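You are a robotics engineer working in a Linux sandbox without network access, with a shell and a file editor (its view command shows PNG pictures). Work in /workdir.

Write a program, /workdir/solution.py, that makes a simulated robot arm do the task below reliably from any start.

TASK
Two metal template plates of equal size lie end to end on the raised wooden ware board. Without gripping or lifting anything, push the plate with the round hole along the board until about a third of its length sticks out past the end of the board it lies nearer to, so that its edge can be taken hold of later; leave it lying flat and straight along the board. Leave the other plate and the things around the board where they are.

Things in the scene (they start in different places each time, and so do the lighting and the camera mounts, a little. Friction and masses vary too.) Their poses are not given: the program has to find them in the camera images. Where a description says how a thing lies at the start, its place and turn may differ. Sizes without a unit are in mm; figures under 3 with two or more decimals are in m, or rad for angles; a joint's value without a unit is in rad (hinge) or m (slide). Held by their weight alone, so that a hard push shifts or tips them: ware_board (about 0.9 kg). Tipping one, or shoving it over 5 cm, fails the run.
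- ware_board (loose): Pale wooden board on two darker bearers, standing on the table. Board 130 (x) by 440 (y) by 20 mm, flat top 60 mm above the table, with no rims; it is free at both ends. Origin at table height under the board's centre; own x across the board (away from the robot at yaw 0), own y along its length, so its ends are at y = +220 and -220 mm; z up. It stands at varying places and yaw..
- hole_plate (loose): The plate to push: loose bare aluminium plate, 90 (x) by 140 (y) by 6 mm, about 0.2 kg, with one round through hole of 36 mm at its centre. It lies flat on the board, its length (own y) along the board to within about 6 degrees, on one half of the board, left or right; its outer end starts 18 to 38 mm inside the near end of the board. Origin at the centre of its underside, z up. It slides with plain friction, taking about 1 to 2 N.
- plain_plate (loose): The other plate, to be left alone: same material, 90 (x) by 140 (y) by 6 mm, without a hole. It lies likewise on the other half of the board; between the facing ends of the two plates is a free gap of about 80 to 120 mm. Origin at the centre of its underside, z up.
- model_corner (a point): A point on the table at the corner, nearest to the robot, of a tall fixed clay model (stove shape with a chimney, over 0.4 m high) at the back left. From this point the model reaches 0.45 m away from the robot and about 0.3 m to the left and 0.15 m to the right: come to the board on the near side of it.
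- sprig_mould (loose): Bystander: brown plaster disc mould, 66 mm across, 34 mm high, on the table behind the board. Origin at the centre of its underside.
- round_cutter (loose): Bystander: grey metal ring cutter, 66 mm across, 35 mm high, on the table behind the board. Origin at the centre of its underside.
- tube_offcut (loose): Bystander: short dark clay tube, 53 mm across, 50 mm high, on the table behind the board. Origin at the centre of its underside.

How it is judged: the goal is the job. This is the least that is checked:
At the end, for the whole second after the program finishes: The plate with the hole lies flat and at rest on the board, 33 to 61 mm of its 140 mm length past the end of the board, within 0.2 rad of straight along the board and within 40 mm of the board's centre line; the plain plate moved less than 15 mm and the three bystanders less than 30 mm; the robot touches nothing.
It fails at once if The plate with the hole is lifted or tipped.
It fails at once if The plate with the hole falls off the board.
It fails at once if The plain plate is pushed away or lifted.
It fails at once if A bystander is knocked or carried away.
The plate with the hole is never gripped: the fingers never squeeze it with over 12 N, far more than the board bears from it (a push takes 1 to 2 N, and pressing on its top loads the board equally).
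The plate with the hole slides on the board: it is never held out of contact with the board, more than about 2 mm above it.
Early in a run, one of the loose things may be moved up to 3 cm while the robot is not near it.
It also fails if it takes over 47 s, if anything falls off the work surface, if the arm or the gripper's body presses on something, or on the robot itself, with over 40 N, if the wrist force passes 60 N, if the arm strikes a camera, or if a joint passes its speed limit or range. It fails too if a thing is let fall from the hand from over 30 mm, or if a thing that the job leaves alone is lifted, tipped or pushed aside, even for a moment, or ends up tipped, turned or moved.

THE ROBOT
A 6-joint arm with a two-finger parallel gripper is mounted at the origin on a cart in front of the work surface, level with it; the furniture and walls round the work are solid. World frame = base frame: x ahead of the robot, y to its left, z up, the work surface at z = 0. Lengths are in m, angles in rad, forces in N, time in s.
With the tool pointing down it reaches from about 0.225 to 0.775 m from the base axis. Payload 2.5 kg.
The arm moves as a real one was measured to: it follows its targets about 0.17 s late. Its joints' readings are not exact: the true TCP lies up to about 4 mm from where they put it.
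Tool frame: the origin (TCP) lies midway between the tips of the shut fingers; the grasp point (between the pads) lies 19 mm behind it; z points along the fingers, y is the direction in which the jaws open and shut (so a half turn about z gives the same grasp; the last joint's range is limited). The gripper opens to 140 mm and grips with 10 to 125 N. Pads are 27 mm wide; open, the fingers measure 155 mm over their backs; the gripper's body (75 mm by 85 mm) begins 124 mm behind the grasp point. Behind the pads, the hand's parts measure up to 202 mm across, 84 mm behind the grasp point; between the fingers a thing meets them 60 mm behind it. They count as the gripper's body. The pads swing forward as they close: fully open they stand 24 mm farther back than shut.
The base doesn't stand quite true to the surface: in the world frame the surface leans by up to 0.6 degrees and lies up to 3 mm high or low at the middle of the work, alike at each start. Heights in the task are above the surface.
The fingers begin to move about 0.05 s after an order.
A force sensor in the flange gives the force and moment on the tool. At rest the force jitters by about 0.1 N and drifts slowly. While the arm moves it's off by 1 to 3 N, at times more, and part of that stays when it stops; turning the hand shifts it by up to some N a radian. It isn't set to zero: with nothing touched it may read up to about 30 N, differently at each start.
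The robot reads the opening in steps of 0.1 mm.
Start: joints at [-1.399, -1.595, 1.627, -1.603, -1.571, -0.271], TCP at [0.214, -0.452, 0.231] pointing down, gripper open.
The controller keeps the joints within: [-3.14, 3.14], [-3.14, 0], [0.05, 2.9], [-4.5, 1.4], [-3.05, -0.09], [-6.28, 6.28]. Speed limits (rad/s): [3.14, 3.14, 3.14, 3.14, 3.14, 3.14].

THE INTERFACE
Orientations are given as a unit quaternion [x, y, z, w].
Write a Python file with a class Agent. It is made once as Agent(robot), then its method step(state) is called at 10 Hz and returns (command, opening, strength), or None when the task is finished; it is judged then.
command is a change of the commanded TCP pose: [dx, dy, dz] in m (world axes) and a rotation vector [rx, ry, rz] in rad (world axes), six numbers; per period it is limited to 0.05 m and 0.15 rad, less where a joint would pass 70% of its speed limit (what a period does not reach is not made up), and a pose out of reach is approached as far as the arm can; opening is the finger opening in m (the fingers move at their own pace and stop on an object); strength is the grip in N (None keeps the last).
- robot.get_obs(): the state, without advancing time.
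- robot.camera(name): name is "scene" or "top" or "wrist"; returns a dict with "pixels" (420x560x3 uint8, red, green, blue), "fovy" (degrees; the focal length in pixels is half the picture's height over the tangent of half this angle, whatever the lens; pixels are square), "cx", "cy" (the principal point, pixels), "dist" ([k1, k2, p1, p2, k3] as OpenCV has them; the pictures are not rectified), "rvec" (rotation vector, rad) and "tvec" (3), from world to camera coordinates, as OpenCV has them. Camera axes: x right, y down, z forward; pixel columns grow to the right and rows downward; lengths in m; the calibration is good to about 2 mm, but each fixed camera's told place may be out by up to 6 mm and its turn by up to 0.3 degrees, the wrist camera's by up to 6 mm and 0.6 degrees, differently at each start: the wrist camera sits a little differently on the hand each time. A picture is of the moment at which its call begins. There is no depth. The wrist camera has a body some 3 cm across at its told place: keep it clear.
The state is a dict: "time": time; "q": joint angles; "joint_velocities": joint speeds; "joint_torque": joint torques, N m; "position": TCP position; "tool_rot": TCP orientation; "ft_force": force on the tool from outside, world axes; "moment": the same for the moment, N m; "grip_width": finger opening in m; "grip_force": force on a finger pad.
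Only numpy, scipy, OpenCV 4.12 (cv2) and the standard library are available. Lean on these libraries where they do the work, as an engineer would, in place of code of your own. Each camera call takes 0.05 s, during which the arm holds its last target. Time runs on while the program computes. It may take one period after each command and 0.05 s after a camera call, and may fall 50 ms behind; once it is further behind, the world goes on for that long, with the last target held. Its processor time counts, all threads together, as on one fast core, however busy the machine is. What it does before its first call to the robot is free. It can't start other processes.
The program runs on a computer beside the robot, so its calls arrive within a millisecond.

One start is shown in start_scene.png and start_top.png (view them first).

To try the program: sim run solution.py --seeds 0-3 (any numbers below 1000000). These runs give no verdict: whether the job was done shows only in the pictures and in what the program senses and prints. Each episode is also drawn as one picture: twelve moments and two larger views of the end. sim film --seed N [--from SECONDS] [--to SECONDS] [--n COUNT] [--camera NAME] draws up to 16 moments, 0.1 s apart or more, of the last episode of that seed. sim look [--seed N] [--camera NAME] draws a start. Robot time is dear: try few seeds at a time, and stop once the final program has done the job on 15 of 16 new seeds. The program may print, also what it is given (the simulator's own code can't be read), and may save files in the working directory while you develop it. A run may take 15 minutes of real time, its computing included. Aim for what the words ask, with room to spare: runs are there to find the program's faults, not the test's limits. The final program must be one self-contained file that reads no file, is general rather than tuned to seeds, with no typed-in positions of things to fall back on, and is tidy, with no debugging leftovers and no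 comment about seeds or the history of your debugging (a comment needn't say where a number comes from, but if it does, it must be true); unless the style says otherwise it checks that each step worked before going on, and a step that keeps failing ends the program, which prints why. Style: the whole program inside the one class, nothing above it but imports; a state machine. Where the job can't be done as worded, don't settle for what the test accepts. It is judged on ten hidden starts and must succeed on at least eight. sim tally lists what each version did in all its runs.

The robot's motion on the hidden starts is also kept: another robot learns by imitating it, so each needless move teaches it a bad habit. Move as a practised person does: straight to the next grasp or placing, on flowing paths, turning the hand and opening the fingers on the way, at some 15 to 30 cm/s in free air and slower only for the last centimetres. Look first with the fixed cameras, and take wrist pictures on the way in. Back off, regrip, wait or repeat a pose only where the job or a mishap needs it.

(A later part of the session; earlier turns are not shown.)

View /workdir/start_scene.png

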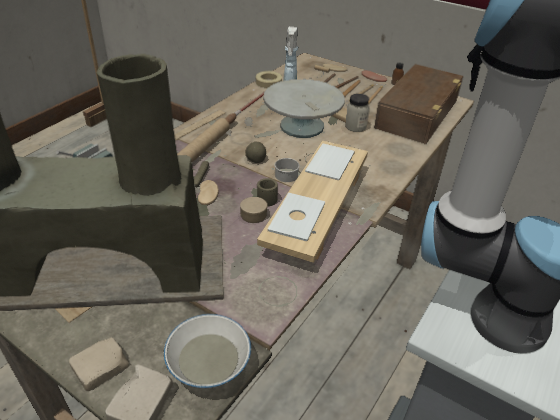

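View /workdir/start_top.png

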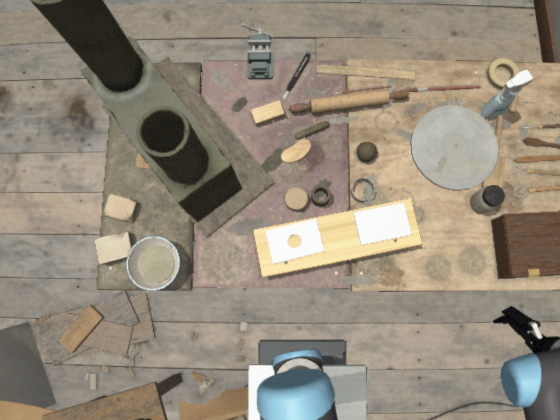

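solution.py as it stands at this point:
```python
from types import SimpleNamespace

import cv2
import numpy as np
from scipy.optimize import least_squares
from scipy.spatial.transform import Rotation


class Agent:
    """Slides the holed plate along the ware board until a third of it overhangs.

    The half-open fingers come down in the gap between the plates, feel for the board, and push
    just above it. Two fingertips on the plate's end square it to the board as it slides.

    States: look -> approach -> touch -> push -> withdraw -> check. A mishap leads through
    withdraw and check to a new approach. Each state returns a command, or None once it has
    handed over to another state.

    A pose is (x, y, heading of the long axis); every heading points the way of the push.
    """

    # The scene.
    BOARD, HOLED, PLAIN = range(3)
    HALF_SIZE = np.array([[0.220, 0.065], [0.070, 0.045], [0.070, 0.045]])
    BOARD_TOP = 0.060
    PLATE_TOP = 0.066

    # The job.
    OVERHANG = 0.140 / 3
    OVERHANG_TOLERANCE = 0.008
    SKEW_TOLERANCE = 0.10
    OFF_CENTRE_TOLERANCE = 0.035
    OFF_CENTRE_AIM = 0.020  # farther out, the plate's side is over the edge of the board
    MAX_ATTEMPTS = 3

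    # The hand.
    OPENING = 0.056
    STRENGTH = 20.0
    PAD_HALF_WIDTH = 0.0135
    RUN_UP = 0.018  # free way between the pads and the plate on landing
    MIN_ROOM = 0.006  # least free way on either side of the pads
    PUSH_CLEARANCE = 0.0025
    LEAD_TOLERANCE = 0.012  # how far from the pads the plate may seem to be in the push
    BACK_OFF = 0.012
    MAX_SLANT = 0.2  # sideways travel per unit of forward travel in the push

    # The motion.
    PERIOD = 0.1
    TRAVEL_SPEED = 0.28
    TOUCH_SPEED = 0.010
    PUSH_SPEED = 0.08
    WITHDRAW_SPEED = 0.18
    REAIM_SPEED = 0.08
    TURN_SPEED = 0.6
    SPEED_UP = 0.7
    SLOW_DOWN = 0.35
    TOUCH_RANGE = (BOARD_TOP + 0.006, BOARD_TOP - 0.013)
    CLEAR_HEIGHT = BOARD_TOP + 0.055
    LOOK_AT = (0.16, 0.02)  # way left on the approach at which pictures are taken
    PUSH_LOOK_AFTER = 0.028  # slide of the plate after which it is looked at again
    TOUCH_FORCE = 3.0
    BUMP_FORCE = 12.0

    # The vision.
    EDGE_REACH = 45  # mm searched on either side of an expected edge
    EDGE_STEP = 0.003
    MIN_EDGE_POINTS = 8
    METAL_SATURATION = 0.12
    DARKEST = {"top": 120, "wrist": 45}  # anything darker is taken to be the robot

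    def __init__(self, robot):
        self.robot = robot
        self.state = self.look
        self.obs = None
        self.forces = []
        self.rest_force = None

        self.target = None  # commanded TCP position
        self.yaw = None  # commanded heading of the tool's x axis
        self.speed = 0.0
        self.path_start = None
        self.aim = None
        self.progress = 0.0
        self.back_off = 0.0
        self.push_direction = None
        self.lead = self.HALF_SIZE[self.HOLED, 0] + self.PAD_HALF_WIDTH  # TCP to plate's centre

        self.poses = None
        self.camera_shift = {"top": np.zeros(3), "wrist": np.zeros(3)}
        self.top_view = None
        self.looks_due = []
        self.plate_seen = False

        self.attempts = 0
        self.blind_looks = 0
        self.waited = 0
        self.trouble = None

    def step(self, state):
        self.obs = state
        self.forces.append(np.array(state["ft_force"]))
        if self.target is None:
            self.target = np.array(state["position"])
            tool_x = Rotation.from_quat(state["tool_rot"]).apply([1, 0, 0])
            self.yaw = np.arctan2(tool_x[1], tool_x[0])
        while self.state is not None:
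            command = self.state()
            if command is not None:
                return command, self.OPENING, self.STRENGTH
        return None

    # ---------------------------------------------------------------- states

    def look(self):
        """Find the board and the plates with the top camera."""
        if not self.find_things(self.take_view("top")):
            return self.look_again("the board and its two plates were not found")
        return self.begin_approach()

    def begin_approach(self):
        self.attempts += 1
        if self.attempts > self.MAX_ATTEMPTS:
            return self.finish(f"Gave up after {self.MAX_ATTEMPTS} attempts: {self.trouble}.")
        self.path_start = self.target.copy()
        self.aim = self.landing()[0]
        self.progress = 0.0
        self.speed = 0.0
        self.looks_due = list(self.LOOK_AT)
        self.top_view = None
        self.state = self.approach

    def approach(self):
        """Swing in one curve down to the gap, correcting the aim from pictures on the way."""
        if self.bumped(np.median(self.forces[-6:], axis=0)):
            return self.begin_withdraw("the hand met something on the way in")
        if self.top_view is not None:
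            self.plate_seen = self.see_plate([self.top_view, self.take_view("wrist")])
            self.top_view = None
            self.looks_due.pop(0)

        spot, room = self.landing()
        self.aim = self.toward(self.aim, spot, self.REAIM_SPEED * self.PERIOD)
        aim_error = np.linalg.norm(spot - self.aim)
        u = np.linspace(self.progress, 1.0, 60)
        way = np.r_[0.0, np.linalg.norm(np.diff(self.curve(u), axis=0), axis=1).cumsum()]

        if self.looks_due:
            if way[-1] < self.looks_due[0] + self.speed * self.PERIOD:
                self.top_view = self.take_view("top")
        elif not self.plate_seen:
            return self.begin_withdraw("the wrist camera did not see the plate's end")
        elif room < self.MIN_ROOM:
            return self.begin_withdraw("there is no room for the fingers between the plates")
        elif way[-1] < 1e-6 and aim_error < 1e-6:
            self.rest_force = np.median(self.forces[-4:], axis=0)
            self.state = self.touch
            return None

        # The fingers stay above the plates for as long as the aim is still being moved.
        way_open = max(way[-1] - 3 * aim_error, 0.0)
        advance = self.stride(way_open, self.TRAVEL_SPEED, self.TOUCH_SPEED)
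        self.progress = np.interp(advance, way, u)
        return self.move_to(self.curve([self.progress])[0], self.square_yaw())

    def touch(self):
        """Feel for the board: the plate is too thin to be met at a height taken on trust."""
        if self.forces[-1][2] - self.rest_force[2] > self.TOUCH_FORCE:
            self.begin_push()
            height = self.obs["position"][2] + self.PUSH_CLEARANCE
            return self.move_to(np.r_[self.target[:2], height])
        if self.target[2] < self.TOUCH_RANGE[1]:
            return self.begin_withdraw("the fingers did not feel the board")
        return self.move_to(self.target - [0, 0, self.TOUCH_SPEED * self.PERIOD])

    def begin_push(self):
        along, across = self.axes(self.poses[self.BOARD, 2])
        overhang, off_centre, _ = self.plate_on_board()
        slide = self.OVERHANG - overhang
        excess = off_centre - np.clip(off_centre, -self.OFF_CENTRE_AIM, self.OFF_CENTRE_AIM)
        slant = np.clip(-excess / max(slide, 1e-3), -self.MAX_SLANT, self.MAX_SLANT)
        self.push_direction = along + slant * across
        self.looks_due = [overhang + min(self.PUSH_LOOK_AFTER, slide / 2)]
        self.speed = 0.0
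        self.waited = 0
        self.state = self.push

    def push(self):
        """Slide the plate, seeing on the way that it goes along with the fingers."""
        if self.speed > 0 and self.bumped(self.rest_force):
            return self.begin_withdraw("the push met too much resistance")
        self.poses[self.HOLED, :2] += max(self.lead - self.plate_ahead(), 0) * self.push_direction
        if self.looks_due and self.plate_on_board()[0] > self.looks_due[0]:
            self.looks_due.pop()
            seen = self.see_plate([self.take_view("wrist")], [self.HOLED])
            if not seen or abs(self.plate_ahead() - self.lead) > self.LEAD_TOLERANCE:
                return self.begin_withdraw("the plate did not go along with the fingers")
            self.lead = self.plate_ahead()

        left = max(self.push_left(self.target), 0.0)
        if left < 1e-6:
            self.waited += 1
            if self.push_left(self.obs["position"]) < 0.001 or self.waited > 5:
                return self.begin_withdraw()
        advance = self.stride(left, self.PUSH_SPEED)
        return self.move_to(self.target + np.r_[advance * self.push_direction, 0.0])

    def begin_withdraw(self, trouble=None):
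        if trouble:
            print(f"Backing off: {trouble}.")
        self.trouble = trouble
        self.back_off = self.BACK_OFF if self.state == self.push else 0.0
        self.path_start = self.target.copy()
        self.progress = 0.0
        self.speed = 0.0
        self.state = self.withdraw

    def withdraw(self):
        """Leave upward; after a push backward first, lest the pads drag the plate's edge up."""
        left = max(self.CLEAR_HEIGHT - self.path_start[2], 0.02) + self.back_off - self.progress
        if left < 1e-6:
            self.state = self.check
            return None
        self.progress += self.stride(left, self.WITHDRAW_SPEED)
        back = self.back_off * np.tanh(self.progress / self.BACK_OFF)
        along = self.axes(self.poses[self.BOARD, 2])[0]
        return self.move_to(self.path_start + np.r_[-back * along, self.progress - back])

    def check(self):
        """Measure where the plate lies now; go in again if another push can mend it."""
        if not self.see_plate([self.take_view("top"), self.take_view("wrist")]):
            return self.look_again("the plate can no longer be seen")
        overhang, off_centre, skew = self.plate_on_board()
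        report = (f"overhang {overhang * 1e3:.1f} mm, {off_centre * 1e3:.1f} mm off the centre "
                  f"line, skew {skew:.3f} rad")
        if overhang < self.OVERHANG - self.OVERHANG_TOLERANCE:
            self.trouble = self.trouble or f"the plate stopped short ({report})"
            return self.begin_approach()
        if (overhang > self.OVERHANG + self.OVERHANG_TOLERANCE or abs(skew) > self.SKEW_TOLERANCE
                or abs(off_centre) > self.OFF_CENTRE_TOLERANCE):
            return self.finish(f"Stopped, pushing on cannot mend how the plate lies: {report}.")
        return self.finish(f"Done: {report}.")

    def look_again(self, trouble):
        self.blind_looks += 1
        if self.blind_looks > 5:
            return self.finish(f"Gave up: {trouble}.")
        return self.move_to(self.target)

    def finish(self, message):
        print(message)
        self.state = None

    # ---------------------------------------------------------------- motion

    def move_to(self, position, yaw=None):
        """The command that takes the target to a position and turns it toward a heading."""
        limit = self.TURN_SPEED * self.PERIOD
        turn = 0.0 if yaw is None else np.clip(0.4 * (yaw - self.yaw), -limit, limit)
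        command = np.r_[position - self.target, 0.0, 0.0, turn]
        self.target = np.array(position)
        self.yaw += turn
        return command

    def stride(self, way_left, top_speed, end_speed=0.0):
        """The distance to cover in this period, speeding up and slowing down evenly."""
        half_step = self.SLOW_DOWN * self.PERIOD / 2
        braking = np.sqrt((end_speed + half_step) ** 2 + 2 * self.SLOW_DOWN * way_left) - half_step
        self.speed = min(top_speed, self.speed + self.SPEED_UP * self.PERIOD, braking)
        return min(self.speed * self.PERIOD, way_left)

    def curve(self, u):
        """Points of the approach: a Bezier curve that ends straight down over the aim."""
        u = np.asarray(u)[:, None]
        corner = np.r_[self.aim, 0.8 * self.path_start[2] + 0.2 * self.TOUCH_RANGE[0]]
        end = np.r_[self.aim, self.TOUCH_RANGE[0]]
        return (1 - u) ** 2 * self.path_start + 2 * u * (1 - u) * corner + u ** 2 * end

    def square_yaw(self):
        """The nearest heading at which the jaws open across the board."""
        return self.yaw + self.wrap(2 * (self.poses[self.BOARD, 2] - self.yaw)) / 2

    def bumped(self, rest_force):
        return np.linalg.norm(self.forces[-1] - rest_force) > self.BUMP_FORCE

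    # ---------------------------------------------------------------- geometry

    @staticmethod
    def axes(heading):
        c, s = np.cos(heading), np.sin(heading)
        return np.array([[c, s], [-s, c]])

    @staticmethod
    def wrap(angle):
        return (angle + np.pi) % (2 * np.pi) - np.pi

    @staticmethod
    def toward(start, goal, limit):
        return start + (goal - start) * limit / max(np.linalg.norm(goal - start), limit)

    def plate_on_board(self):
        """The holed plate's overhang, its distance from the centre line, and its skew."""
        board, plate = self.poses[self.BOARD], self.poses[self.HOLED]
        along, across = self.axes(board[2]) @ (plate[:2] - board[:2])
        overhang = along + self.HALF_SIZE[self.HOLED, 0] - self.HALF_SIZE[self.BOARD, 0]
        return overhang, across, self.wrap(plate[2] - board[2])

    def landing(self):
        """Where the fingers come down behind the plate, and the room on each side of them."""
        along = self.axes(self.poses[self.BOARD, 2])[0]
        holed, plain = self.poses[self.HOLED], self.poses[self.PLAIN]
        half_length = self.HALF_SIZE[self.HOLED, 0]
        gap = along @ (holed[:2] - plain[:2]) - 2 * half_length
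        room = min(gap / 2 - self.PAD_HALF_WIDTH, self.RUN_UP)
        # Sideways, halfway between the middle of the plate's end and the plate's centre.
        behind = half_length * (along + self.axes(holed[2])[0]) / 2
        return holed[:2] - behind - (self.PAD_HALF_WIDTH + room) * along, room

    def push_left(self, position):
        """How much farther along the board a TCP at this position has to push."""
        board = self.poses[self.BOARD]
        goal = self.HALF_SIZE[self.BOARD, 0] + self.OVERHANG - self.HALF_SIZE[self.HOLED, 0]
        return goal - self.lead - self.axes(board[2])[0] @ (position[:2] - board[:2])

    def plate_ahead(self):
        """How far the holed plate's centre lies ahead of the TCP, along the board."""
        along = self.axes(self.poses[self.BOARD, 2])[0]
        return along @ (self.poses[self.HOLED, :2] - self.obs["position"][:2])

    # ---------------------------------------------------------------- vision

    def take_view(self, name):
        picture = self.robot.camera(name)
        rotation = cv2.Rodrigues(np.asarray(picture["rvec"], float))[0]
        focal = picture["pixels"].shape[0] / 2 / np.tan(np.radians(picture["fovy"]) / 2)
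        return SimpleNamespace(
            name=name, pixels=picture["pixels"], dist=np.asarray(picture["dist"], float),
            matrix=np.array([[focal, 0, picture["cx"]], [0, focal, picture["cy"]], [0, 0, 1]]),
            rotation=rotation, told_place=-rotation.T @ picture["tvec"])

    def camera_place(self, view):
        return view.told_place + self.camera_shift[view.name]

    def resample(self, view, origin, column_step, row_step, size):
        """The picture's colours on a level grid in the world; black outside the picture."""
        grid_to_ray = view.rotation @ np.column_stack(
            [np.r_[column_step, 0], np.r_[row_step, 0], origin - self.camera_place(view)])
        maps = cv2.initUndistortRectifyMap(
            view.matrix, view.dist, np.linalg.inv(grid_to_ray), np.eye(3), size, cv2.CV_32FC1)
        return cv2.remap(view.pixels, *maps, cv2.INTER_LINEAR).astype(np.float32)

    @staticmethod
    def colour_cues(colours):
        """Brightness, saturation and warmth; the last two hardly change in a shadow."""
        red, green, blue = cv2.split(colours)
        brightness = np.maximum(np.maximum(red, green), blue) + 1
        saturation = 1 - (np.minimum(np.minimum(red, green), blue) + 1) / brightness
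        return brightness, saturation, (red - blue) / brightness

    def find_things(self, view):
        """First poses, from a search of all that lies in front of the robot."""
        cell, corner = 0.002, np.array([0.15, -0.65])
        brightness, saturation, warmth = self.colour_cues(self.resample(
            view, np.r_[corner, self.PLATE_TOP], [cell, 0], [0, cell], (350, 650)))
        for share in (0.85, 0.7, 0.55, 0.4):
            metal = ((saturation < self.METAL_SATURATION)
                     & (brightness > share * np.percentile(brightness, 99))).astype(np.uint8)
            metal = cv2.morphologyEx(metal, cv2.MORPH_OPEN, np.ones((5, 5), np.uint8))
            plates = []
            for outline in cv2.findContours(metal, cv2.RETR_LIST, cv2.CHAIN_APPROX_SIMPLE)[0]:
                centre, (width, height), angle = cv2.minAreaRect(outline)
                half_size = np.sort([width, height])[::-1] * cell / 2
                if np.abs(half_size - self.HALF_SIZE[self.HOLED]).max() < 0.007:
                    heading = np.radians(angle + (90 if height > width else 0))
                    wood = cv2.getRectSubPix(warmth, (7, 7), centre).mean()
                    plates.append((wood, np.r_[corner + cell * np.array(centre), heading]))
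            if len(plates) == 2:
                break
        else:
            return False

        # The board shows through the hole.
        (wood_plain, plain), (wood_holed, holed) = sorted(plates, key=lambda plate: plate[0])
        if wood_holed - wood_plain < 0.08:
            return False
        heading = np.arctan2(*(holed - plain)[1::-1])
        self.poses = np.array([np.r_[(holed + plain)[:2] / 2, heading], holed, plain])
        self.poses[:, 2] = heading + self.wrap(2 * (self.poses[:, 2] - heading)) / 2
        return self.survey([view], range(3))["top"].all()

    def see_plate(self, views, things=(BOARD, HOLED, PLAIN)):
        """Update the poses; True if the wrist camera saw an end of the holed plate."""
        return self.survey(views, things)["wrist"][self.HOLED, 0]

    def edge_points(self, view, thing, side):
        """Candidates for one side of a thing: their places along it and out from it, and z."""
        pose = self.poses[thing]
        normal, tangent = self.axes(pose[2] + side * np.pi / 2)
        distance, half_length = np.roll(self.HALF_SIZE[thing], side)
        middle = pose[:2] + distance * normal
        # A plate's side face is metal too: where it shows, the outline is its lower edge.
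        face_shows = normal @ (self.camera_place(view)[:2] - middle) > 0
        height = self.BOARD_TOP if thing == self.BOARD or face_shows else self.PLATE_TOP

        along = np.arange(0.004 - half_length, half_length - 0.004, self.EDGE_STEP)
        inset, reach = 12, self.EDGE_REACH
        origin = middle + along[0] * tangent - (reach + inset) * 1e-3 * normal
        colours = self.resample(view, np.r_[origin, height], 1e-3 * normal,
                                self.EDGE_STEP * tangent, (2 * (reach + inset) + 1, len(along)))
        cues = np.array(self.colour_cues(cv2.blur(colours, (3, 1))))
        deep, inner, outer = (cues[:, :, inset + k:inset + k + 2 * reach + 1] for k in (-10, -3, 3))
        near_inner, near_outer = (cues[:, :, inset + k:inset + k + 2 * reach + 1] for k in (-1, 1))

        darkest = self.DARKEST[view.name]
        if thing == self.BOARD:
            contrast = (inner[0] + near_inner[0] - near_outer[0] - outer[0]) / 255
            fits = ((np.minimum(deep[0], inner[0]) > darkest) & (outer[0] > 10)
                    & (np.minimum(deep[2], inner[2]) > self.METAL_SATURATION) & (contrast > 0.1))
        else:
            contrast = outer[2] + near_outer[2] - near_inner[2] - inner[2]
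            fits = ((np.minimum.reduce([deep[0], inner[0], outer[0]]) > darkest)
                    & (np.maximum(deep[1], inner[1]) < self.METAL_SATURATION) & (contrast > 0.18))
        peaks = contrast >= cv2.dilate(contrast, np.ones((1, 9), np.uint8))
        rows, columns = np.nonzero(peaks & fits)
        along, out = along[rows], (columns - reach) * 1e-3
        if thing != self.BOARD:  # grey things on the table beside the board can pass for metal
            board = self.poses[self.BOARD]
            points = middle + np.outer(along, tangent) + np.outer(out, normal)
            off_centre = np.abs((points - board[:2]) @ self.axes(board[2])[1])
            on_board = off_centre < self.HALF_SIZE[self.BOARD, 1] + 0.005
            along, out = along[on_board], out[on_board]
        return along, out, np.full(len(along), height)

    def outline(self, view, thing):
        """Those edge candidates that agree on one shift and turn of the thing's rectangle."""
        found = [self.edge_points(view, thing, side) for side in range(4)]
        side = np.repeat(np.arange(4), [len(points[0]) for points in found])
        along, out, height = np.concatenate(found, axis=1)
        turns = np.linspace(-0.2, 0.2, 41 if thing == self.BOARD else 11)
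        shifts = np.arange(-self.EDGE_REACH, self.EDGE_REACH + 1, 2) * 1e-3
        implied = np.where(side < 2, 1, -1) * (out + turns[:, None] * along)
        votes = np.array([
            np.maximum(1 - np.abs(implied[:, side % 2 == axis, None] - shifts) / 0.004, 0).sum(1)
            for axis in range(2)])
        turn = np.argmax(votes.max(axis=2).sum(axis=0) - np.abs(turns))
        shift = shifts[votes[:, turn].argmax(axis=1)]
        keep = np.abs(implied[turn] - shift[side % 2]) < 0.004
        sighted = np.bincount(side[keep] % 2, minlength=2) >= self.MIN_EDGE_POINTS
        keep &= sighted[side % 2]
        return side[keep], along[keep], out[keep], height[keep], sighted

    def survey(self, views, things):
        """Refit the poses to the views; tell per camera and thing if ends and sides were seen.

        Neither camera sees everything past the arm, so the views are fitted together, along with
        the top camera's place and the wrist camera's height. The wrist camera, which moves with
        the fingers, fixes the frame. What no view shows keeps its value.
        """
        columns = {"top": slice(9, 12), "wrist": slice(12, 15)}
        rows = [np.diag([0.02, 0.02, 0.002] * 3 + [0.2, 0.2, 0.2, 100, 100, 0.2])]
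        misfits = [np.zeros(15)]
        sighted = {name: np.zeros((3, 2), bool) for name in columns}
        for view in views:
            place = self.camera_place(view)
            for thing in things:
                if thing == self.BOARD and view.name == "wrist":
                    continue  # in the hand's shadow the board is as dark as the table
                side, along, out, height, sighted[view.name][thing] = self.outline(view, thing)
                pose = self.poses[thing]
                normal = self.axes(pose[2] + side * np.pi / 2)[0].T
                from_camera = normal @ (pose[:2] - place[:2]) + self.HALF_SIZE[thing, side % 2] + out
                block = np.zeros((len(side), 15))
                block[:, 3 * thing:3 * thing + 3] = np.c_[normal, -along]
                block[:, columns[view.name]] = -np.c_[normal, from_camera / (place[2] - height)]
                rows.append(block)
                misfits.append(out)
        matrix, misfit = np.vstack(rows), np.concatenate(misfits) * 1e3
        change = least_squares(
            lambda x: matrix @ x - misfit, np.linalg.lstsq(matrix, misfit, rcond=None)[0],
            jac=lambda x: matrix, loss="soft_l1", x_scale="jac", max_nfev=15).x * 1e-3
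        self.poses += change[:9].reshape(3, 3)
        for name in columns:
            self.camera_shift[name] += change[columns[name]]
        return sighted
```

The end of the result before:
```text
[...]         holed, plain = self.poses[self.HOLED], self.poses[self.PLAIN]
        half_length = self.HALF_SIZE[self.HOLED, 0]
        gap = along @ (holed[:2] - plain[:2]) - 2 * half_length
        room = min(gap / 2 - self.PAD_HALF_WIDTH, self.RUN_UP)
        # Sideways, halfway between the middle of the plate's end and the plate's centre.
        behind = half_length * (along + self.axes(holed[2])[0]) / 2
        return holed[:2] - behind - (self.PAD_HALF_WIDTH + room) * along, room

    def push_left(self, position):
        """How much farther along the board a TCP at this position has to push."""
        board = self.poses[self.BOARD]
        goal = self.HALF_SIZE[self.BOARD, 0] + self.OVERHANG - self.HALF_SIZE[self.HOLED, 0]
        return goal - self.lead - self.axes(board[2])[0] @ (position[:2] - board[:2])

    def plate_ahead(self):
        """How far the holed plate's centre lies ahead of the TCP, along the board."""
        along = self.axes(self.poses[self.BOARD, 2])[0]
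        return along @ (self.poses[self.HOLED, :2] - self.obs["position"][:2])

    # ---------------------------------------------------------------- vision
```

```bash
cd /workdir; python3 - <<'E'
s=open('solution.py').read()
a="                from_camera = normal @ (pose[:2] - place[:2]) + self.HALF_SIZE[thing, side % 2] + out\n"
assert a in s
s=s.replace(a,"                from_centre = self.HALF_SIZE[thing, side % 2] + out\n                from_camera = from_centre + normal @ (pose[:2] - place[:2])\n")
a="        rows = [np.diag("
s=s.replace(a,"        # Unknowns: the changes of three poses and two camera places, each held weakly to zero\n        # but for the wrist camera's x and y, which are held firmly.\n"+a)
open('solution.py','w').write(s)
E
awk 'length>100{print FNR" long"}' solution.py; sed -n '330,$p' solution.py; sim run solution.py --seeds 1000-1007
```

```text

    def take_view(self, name):
        picture = self.robot.camera(name)
        rotation = cv2.Rodrigues(np.asarray(picture["rvec"], float))[0]
        focal = picture["pixels"].shape[0] / 2 / np.tan(np.radians(picture["fovy"]) / 2)
        return SimpleNamespace(
            name=name, pixels=picture["pixels"], dist=np.asarray(picture["dist"], float),
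            matrix=np.array([[focal, 0, picture["cx"]], [0, focal, picture["cy"]], [0, 0, 1]]),
            rotation=rotation, told_place=-rotation.T @ picture["tvec"])

    def camera_place(self, view):
        return view.told_place + self.camera_shift[view.name]

    def resample(self, view, origin, column_step, row_step, size):
        """The picture's colours on a level grid in the world; black outside the picture."""
        grid_to_ray = view.rotation @ np.column_stack(
            [np.r_[column_step, 0], np.r_[row_step, 0], origin - self.camera_place(view)])
        maps = cv2.initUndistortRectifyMap(
            view.matrix, view.dist, np.linalg.inv(grid_to_ray), np.eye(3), size, cv2.CV_32FC1)
        return cv2.remap(view.pixels, *maps, cv2.INTER_LINEAR).astype(np.float32)

    @staticmethod
    def colour_cues(colours):
        """Brightness, saturation and warmth; the last two hardly change in a shadow."""
        red, green, blue = cv2.split(colours)
        brightness = np.maximum(np.maximum(red, green), blue) + 1
        saturation = 1 - (np.minimum(np.minimum(red, green), blue) + 1) / brightness
        return brightness, saturation, (red - blue) / brightness

    def find_things(self, view):
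        """First poses, from a search of all that lies in front of the robot."""
        cell, corner = 0.002, np.array([0.15, -0.65])
        brightness, saturation, warmth = self.colour_cues(self.resample(
            view, np.r_[corner, self.PLATE_TOP], [cell, 0], [0, cell], (350, 650)))
        for share in (0.85, 0.7, 0.55, 0.4):
            metal = ((saturation < self.METAL_SATURATION)
                     & (brightness > share * np.percentile(brightness, 99))).astype(np.uint8)
            metal = cv2.morphologyEx(metal, cv2.MORPH_OPEN, np.ones((5, 5), np.uint8))
            plates = []
            for outline in cv2.findContours(metal, cv2.RETR_LIST, cv2.CHAIN_APPROX_SIMPLE)[0]:
                centre, (width, height), angle = cv2.minAreaRect(outline)
                half_size = np.sort([width, height])[::-1] * cell / 2
                if np.abs(half_size - self.HALF_SIZE[self.HOLED]).max() < 0.007:
                    heading = np.radians(angle + (90 if height > width else 0))
                    wood = cv2.getRectSubPix(warmth, (7, 7), centre).mean()
                    plates.append((wood, np.r_[corner + cell * np.array(centre), heading]))
            if len(plates) == 2:
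                break
        else:
            return False

        # The board shows through the hole.
        (wood_plain, plain), (wood_holed, holed) = sorted(plates, key=lambda plate: plate[0])
        if wood_holed - wood_plain < 0.08:
            return False
        heading = np.arctan2(*(holed - plain)[1::-1])
        self.poses = np.array([np.r_[(holed + plain)[:2] / 2, heading], holed, plain])
        self.poses[:, 2] = heading + self.wrap(2 * (self.poses[:, 2] - heading)) / 2
        return self.survey([view], range(3))["top"].all()

    def see_plate(self, views, things=(BOARD, HOLED, PLAIN)):
        """Update the poses; True if the wrist camera saw an end of the holed plate."""
        return self.survey(views, things)["wrist"][self.HOLED, 0]

    def edge_points(self, view, thing, side):
        """Candidates for one side of a thing: their places along it and out from it, and z."""
        pose = self.poses[thing]
        normal, tangent = self.axes(pose[2] + side * np.pi / 2)
        distance, half_length = np.roll(self.HALF_SIZE[thing], side)
        middle = pose[:2] + distance * normal
        # A plate's side face is metal too: where it shows, the outline is its lower edge.
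        face_shows = normal @ (self.camera_place(view)[:2] - middle) > 0
        height = self.BOARD_TOP if thing == self.BOARD or face_shows else self.PLATE_TOP

        along = np.arange(0.004 - half_length, half_length - 0.004, self.EDGE_STEP)
        inset, reach = 12, self.EDGE_REACH
        origin = middle + along[0] * tangent - (reach + inset) * 1e-3 * normal
        colours = self.resample(view, np.r_[origin, height], 1e-3 * normal,
                                self.EDGE_STEP * tangent, (2 * (reach + inset) + 1, len(along)))
        cues = np.array(self.colour_cues(cv2.blur(colours, (3, 1))))
        deep, inner, outer = (cues[:, :, inset + k:inset + k + 2 * reach + 1] for k in (-10, -3, 3))
        near_inner, near_outer = (cues[:, :, inset + k:inset + k + 2 * reach + 1] for k in (-1, 1))

        darkest = self.DARKEST[view.name]
        if thing == self.BOARD:
            contrast = (inner[0] + near_inner[0] - near_outer[0] - outer[0]) / 255
            fits = ((np.minimum(deep[0], inner[0]) > darkest) & (outer[0] > 10)
                    & (np.minimum(deep[2], inner[2]) > self.METAL_SATURATION) & (contrast > 0.1))
        else:
            contrast = outer[2] + near_outer[2] - near_inner[2] - inner[2]
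            fits = ((np.minimum.reduce([deep[0], inner[0], outer[0]]) > darkest)
                    & (np.maximum(deep[1], inner[1]) < self.METAL_SATURATION) & (contrast > 0.18))
        peaks = contrast >= cv2.dilate(contrast, np.ones((1, 9), np.uint8))
        rows, columns = np.nonzero(peaks & fits)
        along, out = along[rows], (columns - reach) * 1e-3
        if thing != self.BOARD:  # grey things on the table beside the board can pass for metal
            board = self.poses[self.BOARD]
            points = middle + np.outer(along, tangent) + np.outer(out, normal)
            off_centre = np.abs((points - board[:2]) @ self.axes(board[2])[1])
            on_board = off_centre < self.HALF_SIZE[self.BOARD, 1] + 0.005
            along, out = along[on_board], out[on_board]
        return along, out, np.full(len(along), height)

    def outline(self, view, thing):
        """Those edge candidates that agree on one shift and turn of the thing's rectangle."""
        found = [self.edge_points(view, thing, side) for side in range(4)]
        side = np.repeat(np.arange(4), [len(points[0]) for points in found])
        along, out, height = np.concatenate(found, axis=1)
        turns = np.linspace(-0.2, 0.2, 41 if thing == self.BOARD else 11)
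        shifts = np.arange(-self.EDGE_REACH, self.EDGE_REACH + 1, 2) * 1e-3
        implied = np.where(side < 2, 1, -1) * (out + turns[:, None] * along)
        votes = np.array([
            np.maximum(1 - np.abs(implied[:, side % 2 == axis, None] - shifts) / 0.004, 0).sum(1)
            for axis in range(2)])
        turn = np.argmax(votes.max(axis=2).sum(axis=0) - np.abs(turns))
        shift = shifts[votes[:, turn].argmax(axis=1)]
        keep = np.abs(implied[turn] - shift[side % 2]) < 0.004
        sighted = np.bincount(side[keep] % 2, minlength=2) >= self.MIN_EDGE_POINTS
        keep &= sighted[side % 2]
        return side[keep], along[keep], out[keep], height[keep], sighted

    def survey(self, views, things):
        """Refit the poses to the views; tell per camera and thing if ends and sides were seen.

        Neither camera sees everything past the arm, so the views are fitted together, along with
        the top camera's place and the wrist camera's height. The wrist camera, which moves with
        the fingers, fixes the frame. What no view shows keeps its value.
        """
        columns = {"top": slice(9, 12), "wrist": slice(12, 15)}
        # Unknowns: the changes of three poses and two camera places, each held weakly to zero
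        # but for the wrist camera's x and y, which are held firmly.
        rows = [np.diag([0.02, 0.02, 0.002] * 3 + [0.2, 0.2, 0.2, 100, 100, 0.2])]
        misfits = [np.zeros(15)]
        sighted = {name: np.zeros((3, 2), bool) for name in columns}
        for view in views:
            place = self.camera_place(view)
            for thing in things:
                if thing == self.BOARD and view.name == "wrist":
                    continue  # in the hand's shadow the board is as dark as the table
                side, along, out, height, sighted[view.name][thing] = self.outline(view, thing)
                pose = self.poses[thing]
                normal = self.axes(pose[2] + side * np.pi / 2)[0].T
                from_centre = self.HALF_SIZE[thing, side % 2] + out
                from_camera = from_centre + normal @ (pose[:2] - place[:2])
                block = np.zeros((len(side), 15))
                block[:, 3 * thing:3 * thing + 3] = np.c_[normal, -along]
                block[:, columns[view.name]] = -np.c_[normal, from_camera / (place[2] - height)]
                rows.append(block)
                misfits.append(out)
        matrix, misfit = np.vstack(rows), np.concatenate(misfits) * 1e3
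        change = least_squares(
            lambda x: matrix @ x - misfit, np.linalg.lstsq(matrix, misfit, rcond=None)[0],
            jac=lambda x: matrix, loss="soft_l1", x_scale="jac", max_nfev=15).x * 1e-3
        self.poses += change[:9].reshape(3, 3)
        for name in columns:
            self.camera_shift[name] += change[columns[name]]
        return sighted
seed 1000: ran (7.3 s)
  peaks (forces smoothed over 0.04 s; joint_speed as a share of its limit): {'wrist_N': 23.63, 'joint_speed': 0.35}
  printed:
    Done: overhang 45.5 mm, -2.3 mm off the centre line, skew 0.006 rad.
seed 1001: ran (6.8 s)
  peaks (forces smoothed over 0.04 s; joint_speed as a share of its limit): {'wrist_N': 15.21, 'joint_speed': 0.26}
  printed:
    Done: overhang 44.6 mm, -4.6 mm off the centre line, skew 0.004 rad.
seed 1002: ran (7.0 s)
  peaks (forces smoothed over 0.04 s; joint_speed as a share of its limit): {'wrist_N': 22.7, 'joint_speed': 0.33}
  printed:
    Done: overhang 46.2 mm, 9.4 mm off the centre line, skew 0.001 rad.
seed 1003: ran (7.2 s)
  peaks (forces smoothed over 0.04 s; joint_speed as a share of its limit): {'wrist_N': 25.93, 'joint_speed': 0.3}
  printed:
    Done: overhang 44.1 mm, 11.8 mm off the centre line, skew 0.009 rad.
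seed 1004: ran (7.0 s)
  peaks (forces smoothed over 0.04 s; joint_speed as a share of its limit): {'wrist_N': 26.62, 'joint_speed': 0.33}
  printed:
    Done: overhang 47.1 mm, -4.9 mm off the centre line, skew 0.008 rad.
seed 1005: ran (7.4 s)
  peaks (forces smoothed over 0.04 s; joint_speed as a share of its limit): {'wrist_N': 19.64, 'joint_speed': 0.29}
  printed:
    Done: overhang 46.6 mm, -7.5 mm off the centre line, skew 0.005 rad.
seed 1006: ran (6.9 s)
  peaks (forces smoothed over 0.04 s; joint_speed as a share of its limit): {'wrist_N': 11.51, 'joint_speed': 0.35}
  printed:
    Done: overhang 46.1 mm, 7.3 mm off the centre line, skew 0.001 rad.
seed 1007: ran (7.3 s)
  peaks (forces smoothed over 0.04 s; joint_speed as a share of its limit): {'wrist_N': 21.67, 'joint_speed': 0.34}
  printed:
    Done: overhang 46.0 mm, 2.5 mm off the centre line, skew 0.000 rad.
seed 1000 drawn, picture: /workdir/pics/film_26_1000.png
seed 1001 drawn, picture: /workdir/pics/film_26_1001.png
seed 1002 drawn, picture: /workdir/pics/film_26_1002.png
seed 1003 drawn, picture: /workdir/pics/film_26_1003.png
seed 1004 drawn, picture: /workdir/pics/film_26_1004.png
seed 1005 drawn, picture: /workdir/pics/film_26_1005.png
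seed 1006 drawn, picture: /workdir/pics/film_26_1006.png
seed 1007 drawn, picture: /workdir/pics/film_26_1007.png
8 run
```

```bash
cd /workdir; sim run solution.py --seeds 1008-1015 | grep -v drawn; python3 - <<'E'
import cv2,glob,numpy as np
fs=sorted(glob.glob('pics/film_*_10??.png'),key=lambda f:f[-8:])
o=[]
for f in fs:
    im=cv2.imread(f); w=cv2.resize(im[675:,:600],(300,225),interpolation=cv2.INTER_AREA); t=cv2.resize(im[850:1000,830:1100],(405,225),interpolation=cv2.INTER_CUBIC)
    c=np.hstack([w,t]); cv2.putText(c,f[-8:-4],(310,215),0,.7,(0,0,255),2); o.append(c)
o+=[o[0]*0]*(-len(o)%3)
cv2.imwrite('dev/ends.png',np.vstack([np.hstack(o[i:i+3]) for i in range(0,len(o),3)]))
s=[np.hstack([cv2.resize(cv2.imread(f)[y+55:y+155,x+115:x+245],None,fx=1.9,fy=1.9,interpolation=cv2.INTER_CUBIC) for x,y in((0,0),(900,450))]) for f in fs]
cv2.imwrite('dev/ba.png',np.vstack([np.hstack(s[i:i+4]) for i in range(0,16,4)]))
E
```

View /workdir/dev/ends.png

View /workdir/dev/ba.png

```text
seed 1008: ran (7.2 s)
  peaks (forces smoothed over 0.04 s; joint_speed as a share of its limit): {'wrist_N': 20.06, 'joint_speed': 0.21}
  printed:
    Done: overhang 46.9 mm, -4.9 mm off the centre line, skew 0.006 rad.
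seed 1009: ran (7.2 s)
  peaks (forces smoothed over 0.04 s; joint_speed as a share of its limit): {'wrist_N': 20.21, 'joint_speed': 0.34}
  printed:
    Done: overhang 47.7 mm, -7.7 mm off the centre line, skew 0.003 rad.
seed 1010: ran (2.1 s)
  peaks (forces smoothed over 0.04 s; joint_speed as a share of its limit): {'wrist_N': 0.32, 'joint_speed': 0.0}
  printed:
    Gave up: the board and its two plates were not found.
seed 1011: ran (7.2 s)
  peaks (forces smoothed over 0.04 s; joint_speed as a share of its limit): {'wrist_N': 21.18, 'joint_speed': 0.36}
  printed:
    Done: overhang 47.5 mm, 2.0 mm off the centre line, skew 0.015 rad.
seed 1012: ran (7.3 s)
  peaks (forces smoothed over 0.04 s; joint_speed as a share of its limit): {'wrist_N': 21.32, 'joint_speed': 0.33}
  printed:
    Done: overhang 48.0 mm, -14.0 mm off the centre line, skew 0.004 rad.
seed 1013: ran (7.0 s)
  peaks (forces smoothed over 0.04 s; joint_speed as a share of its limit): {'wrist_N': 14.84, 'joint_speed': 0.35}
  printed:
    Done: overhang 44.8 mm, 6.4 mm off the centre line, skew -0.003 rad.
seed 1014: ran (7.2 s)
  peaks (forces smoothed over 0.04 s; joint_speed as a share of its limit): {'wrist_N': 22.01, 'joint_speed': 0.21}
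  printed:
    Done: overhang 48.6 mm, -2.8 mm off the centre line, skew 0.016 rad.
seed 1015: ran (7.2 s)
  peaks (forces smoothed over 0.04 s; joint_speed as a share of its limit): {'wrist_N': 25.12, 'joint_speed': 0.36}
  printed:
    Done: overhang 41.6 mm, -6.5 mm off the centre line, skew -0.005 rad.
8 run
```

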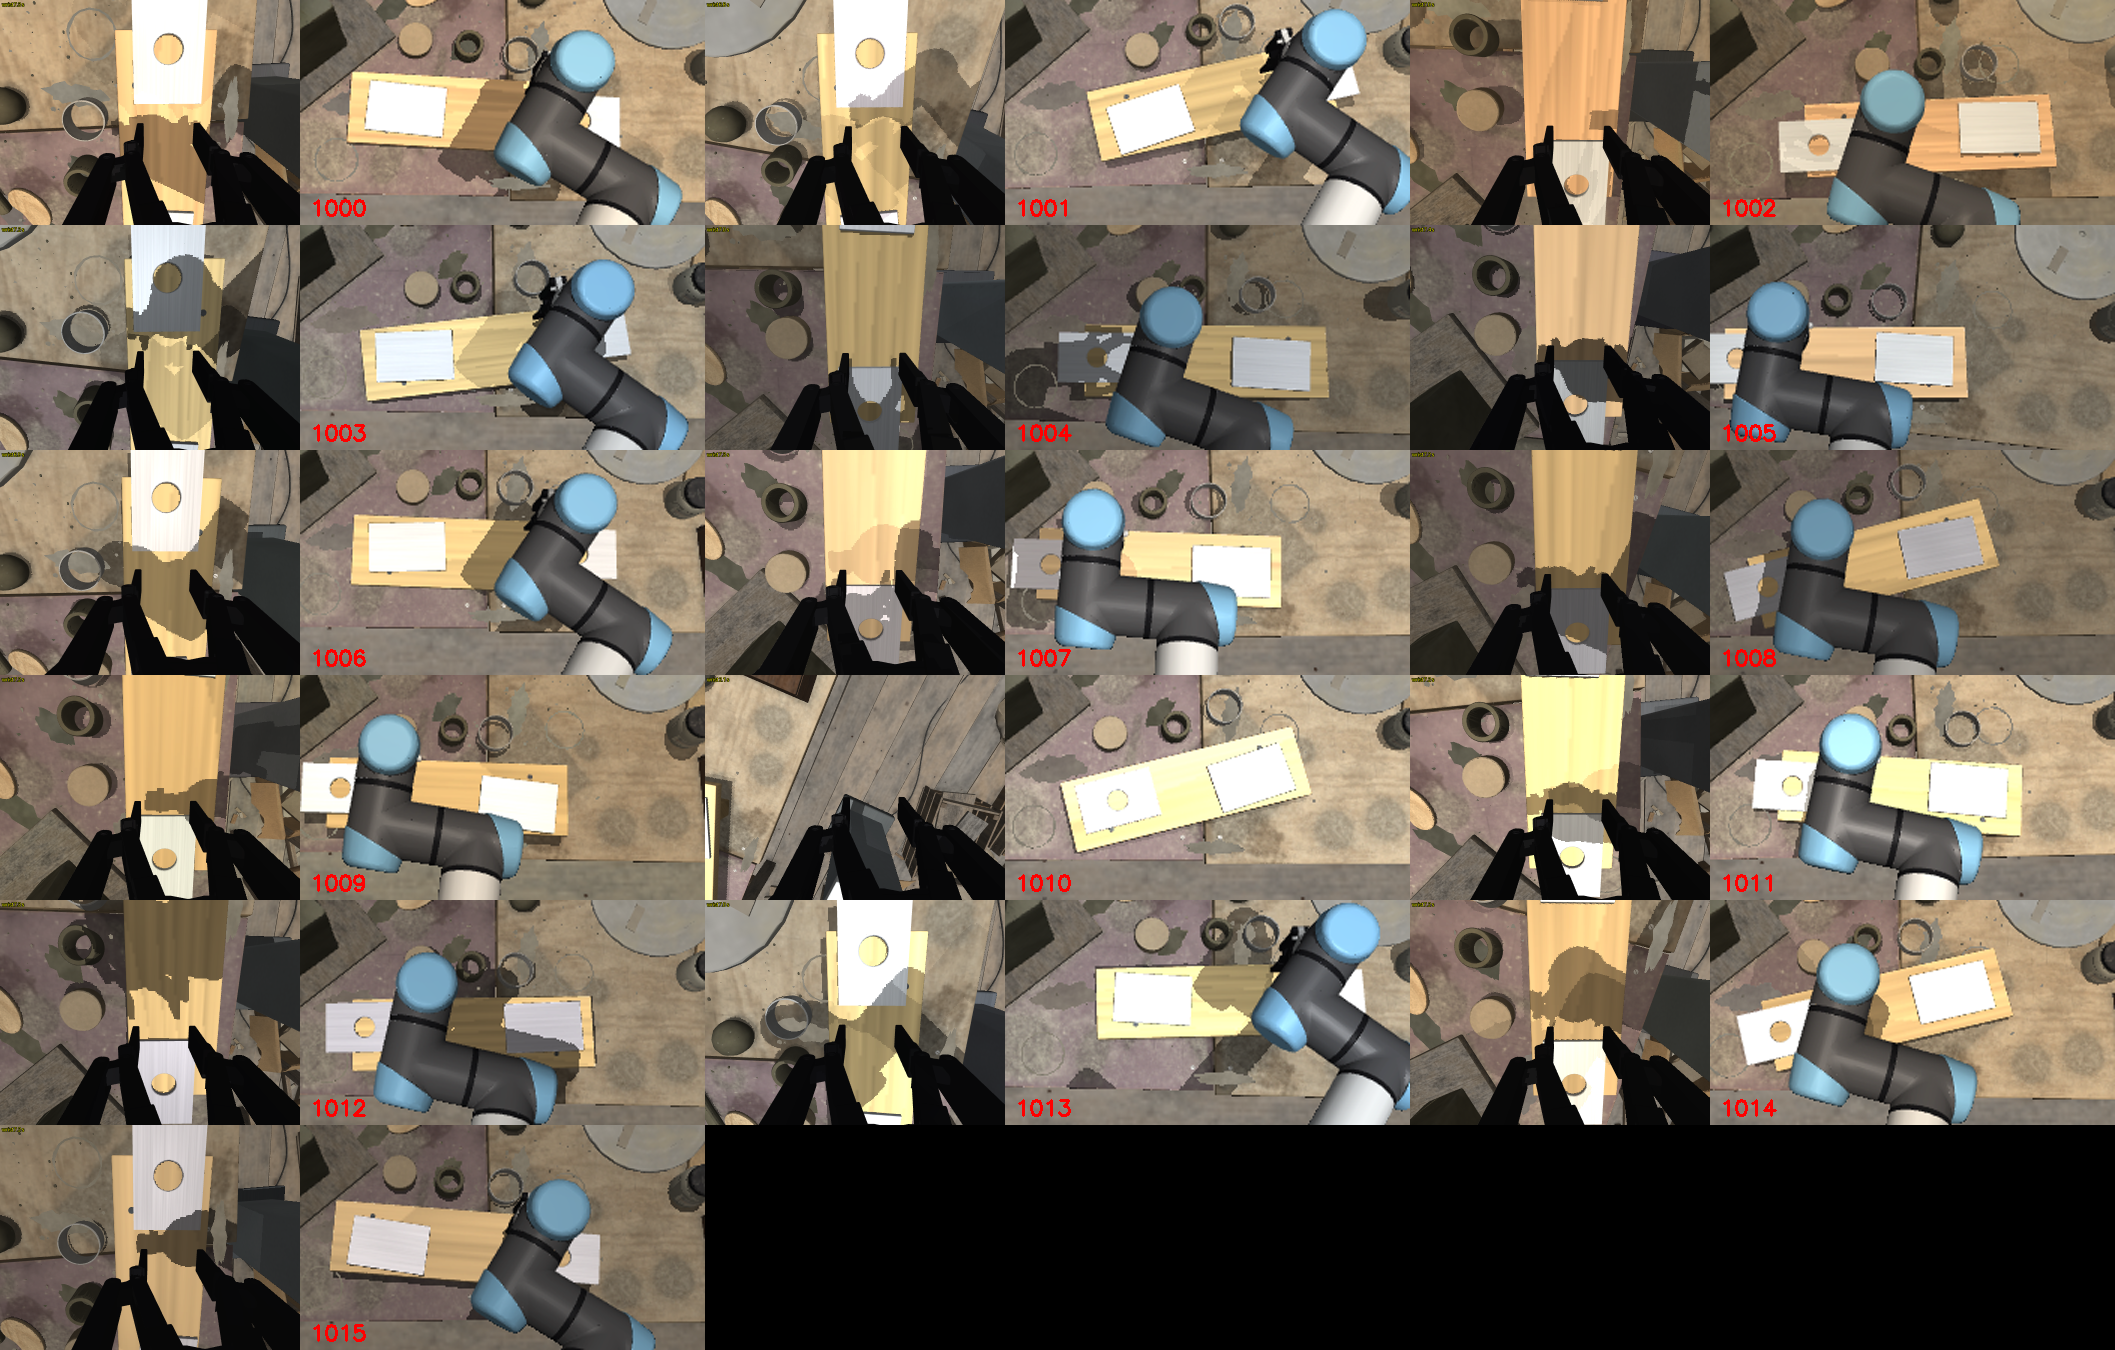

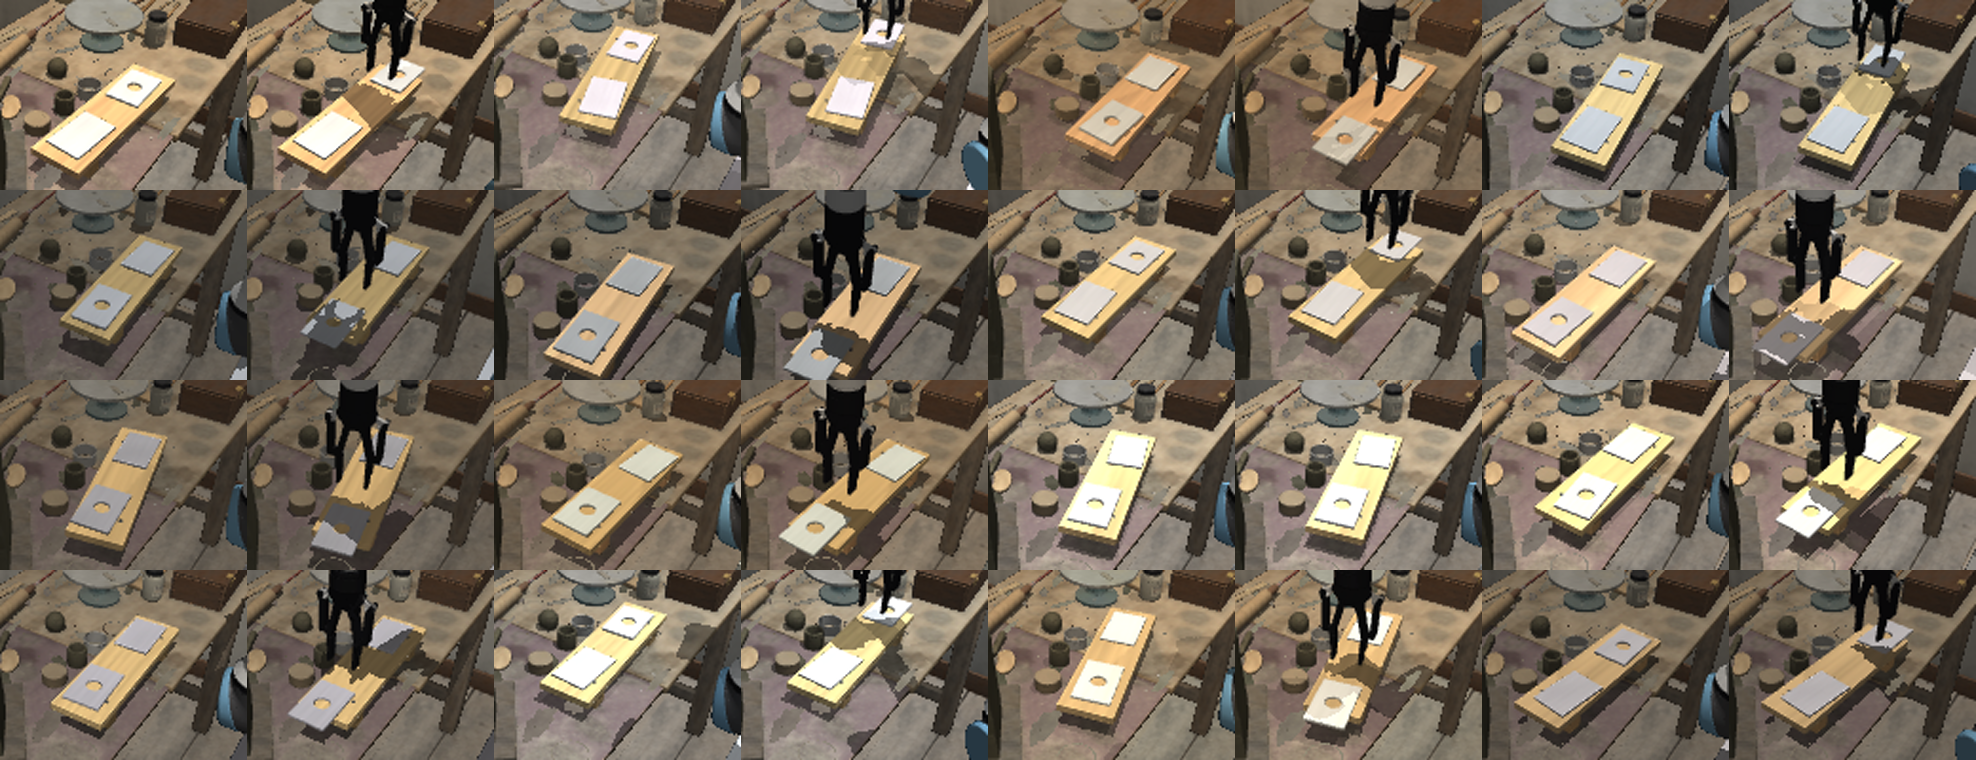

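```bash
cd /workdir; sim look --seed 1010 --camera top; ls -t pics | head -2; python3 - <<'E'
import cv2,glob,os,numpy as np
f=max(glob.glob('pics/*'),key=os.path.getmtime); im=cv2.imread(f); print(f,im.shape)
c=im[170:310,230:460]; b=c.astype('f4'); sat=1-(b.min(2)+1)/(b.max(2)+1)
m=b.max(2)>235; print(np.histogram(sat[m],np.arange(0,.32,.02)))
cv2.imwrite('dev/o.png',cv2.resize(np.hstack([c,cv2.cvtColor((((sat<.12)&(b.max(2)>215))*255).astype('u1'),cv2.COLOR_GRAY2BGR)]),None,fx=3,fy=3,interpolation=cv2.INTER_NEAREST))
E
sim tally
```

View /workdir/dev/o.png

```text
picture: /workdir/pics/look_1.png
look_1.png
film_34_1015.png
pics/look_1.png (420, 560, 3)
(array([2989,  124,   84,  620,  922,  537,  540,  670,  368,  263,   43,
         33,    7,    0,    0]), array([0.  , 0.02, 0.04, 0.06, 0.08, 0.1 , 0.12, 0.14, 0.16, 0.18, 0.2 ,
       0.22, 0.24, 0.26, 0.28, 0.3 ]))
version 1, cap.py: 8 runs, on seeds 0-7; peak wrist force 0 N, highest fall 0 mm, largest shift of a thing to be left alone 0 mm
version 2, probe.py: 2 runs, on seeds 0,7; peak wrist force 21 N, highest fall 0 mm, largest shift of a thing to be left alone 0 mm
version 3, trial.py: 6 runs, on seeds 1-6; peak wrist force 25 N, highest fall 0 mm, largest shift of a thing to be left alone 0 mm
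version 4, trial.py: 2 runs, on seeds 8-9; peak wrist force 27 N, highest fall 0 mm, largest shift of a thing to be left alone 0 mm
version 5, solution.py as it stands: 16 runs, on seeds 1000-1015; peak wrist force 27 N, highest fall 0 mm, largest shift of a thing to be left alone 0 mm
```

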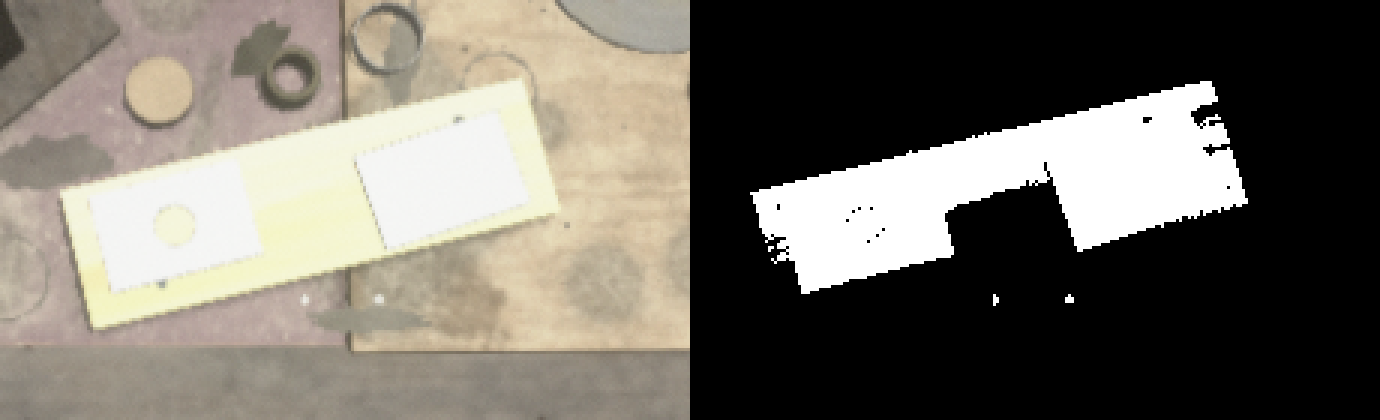

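```bash
cd /workdir; mv cap.py probe.py trial.py dev/; rm -rf __pycache__; ls; sim tally | tail -1
```

```text
dev
pics
solution.py
start_scene.png
start_top.png
version 5, solution.py as it stands: 16 runs, on seeds 1000-1015; peak wrist force 27 N, highest fall 0 mm, largest shift of a thing to be left alone 0 mm
```

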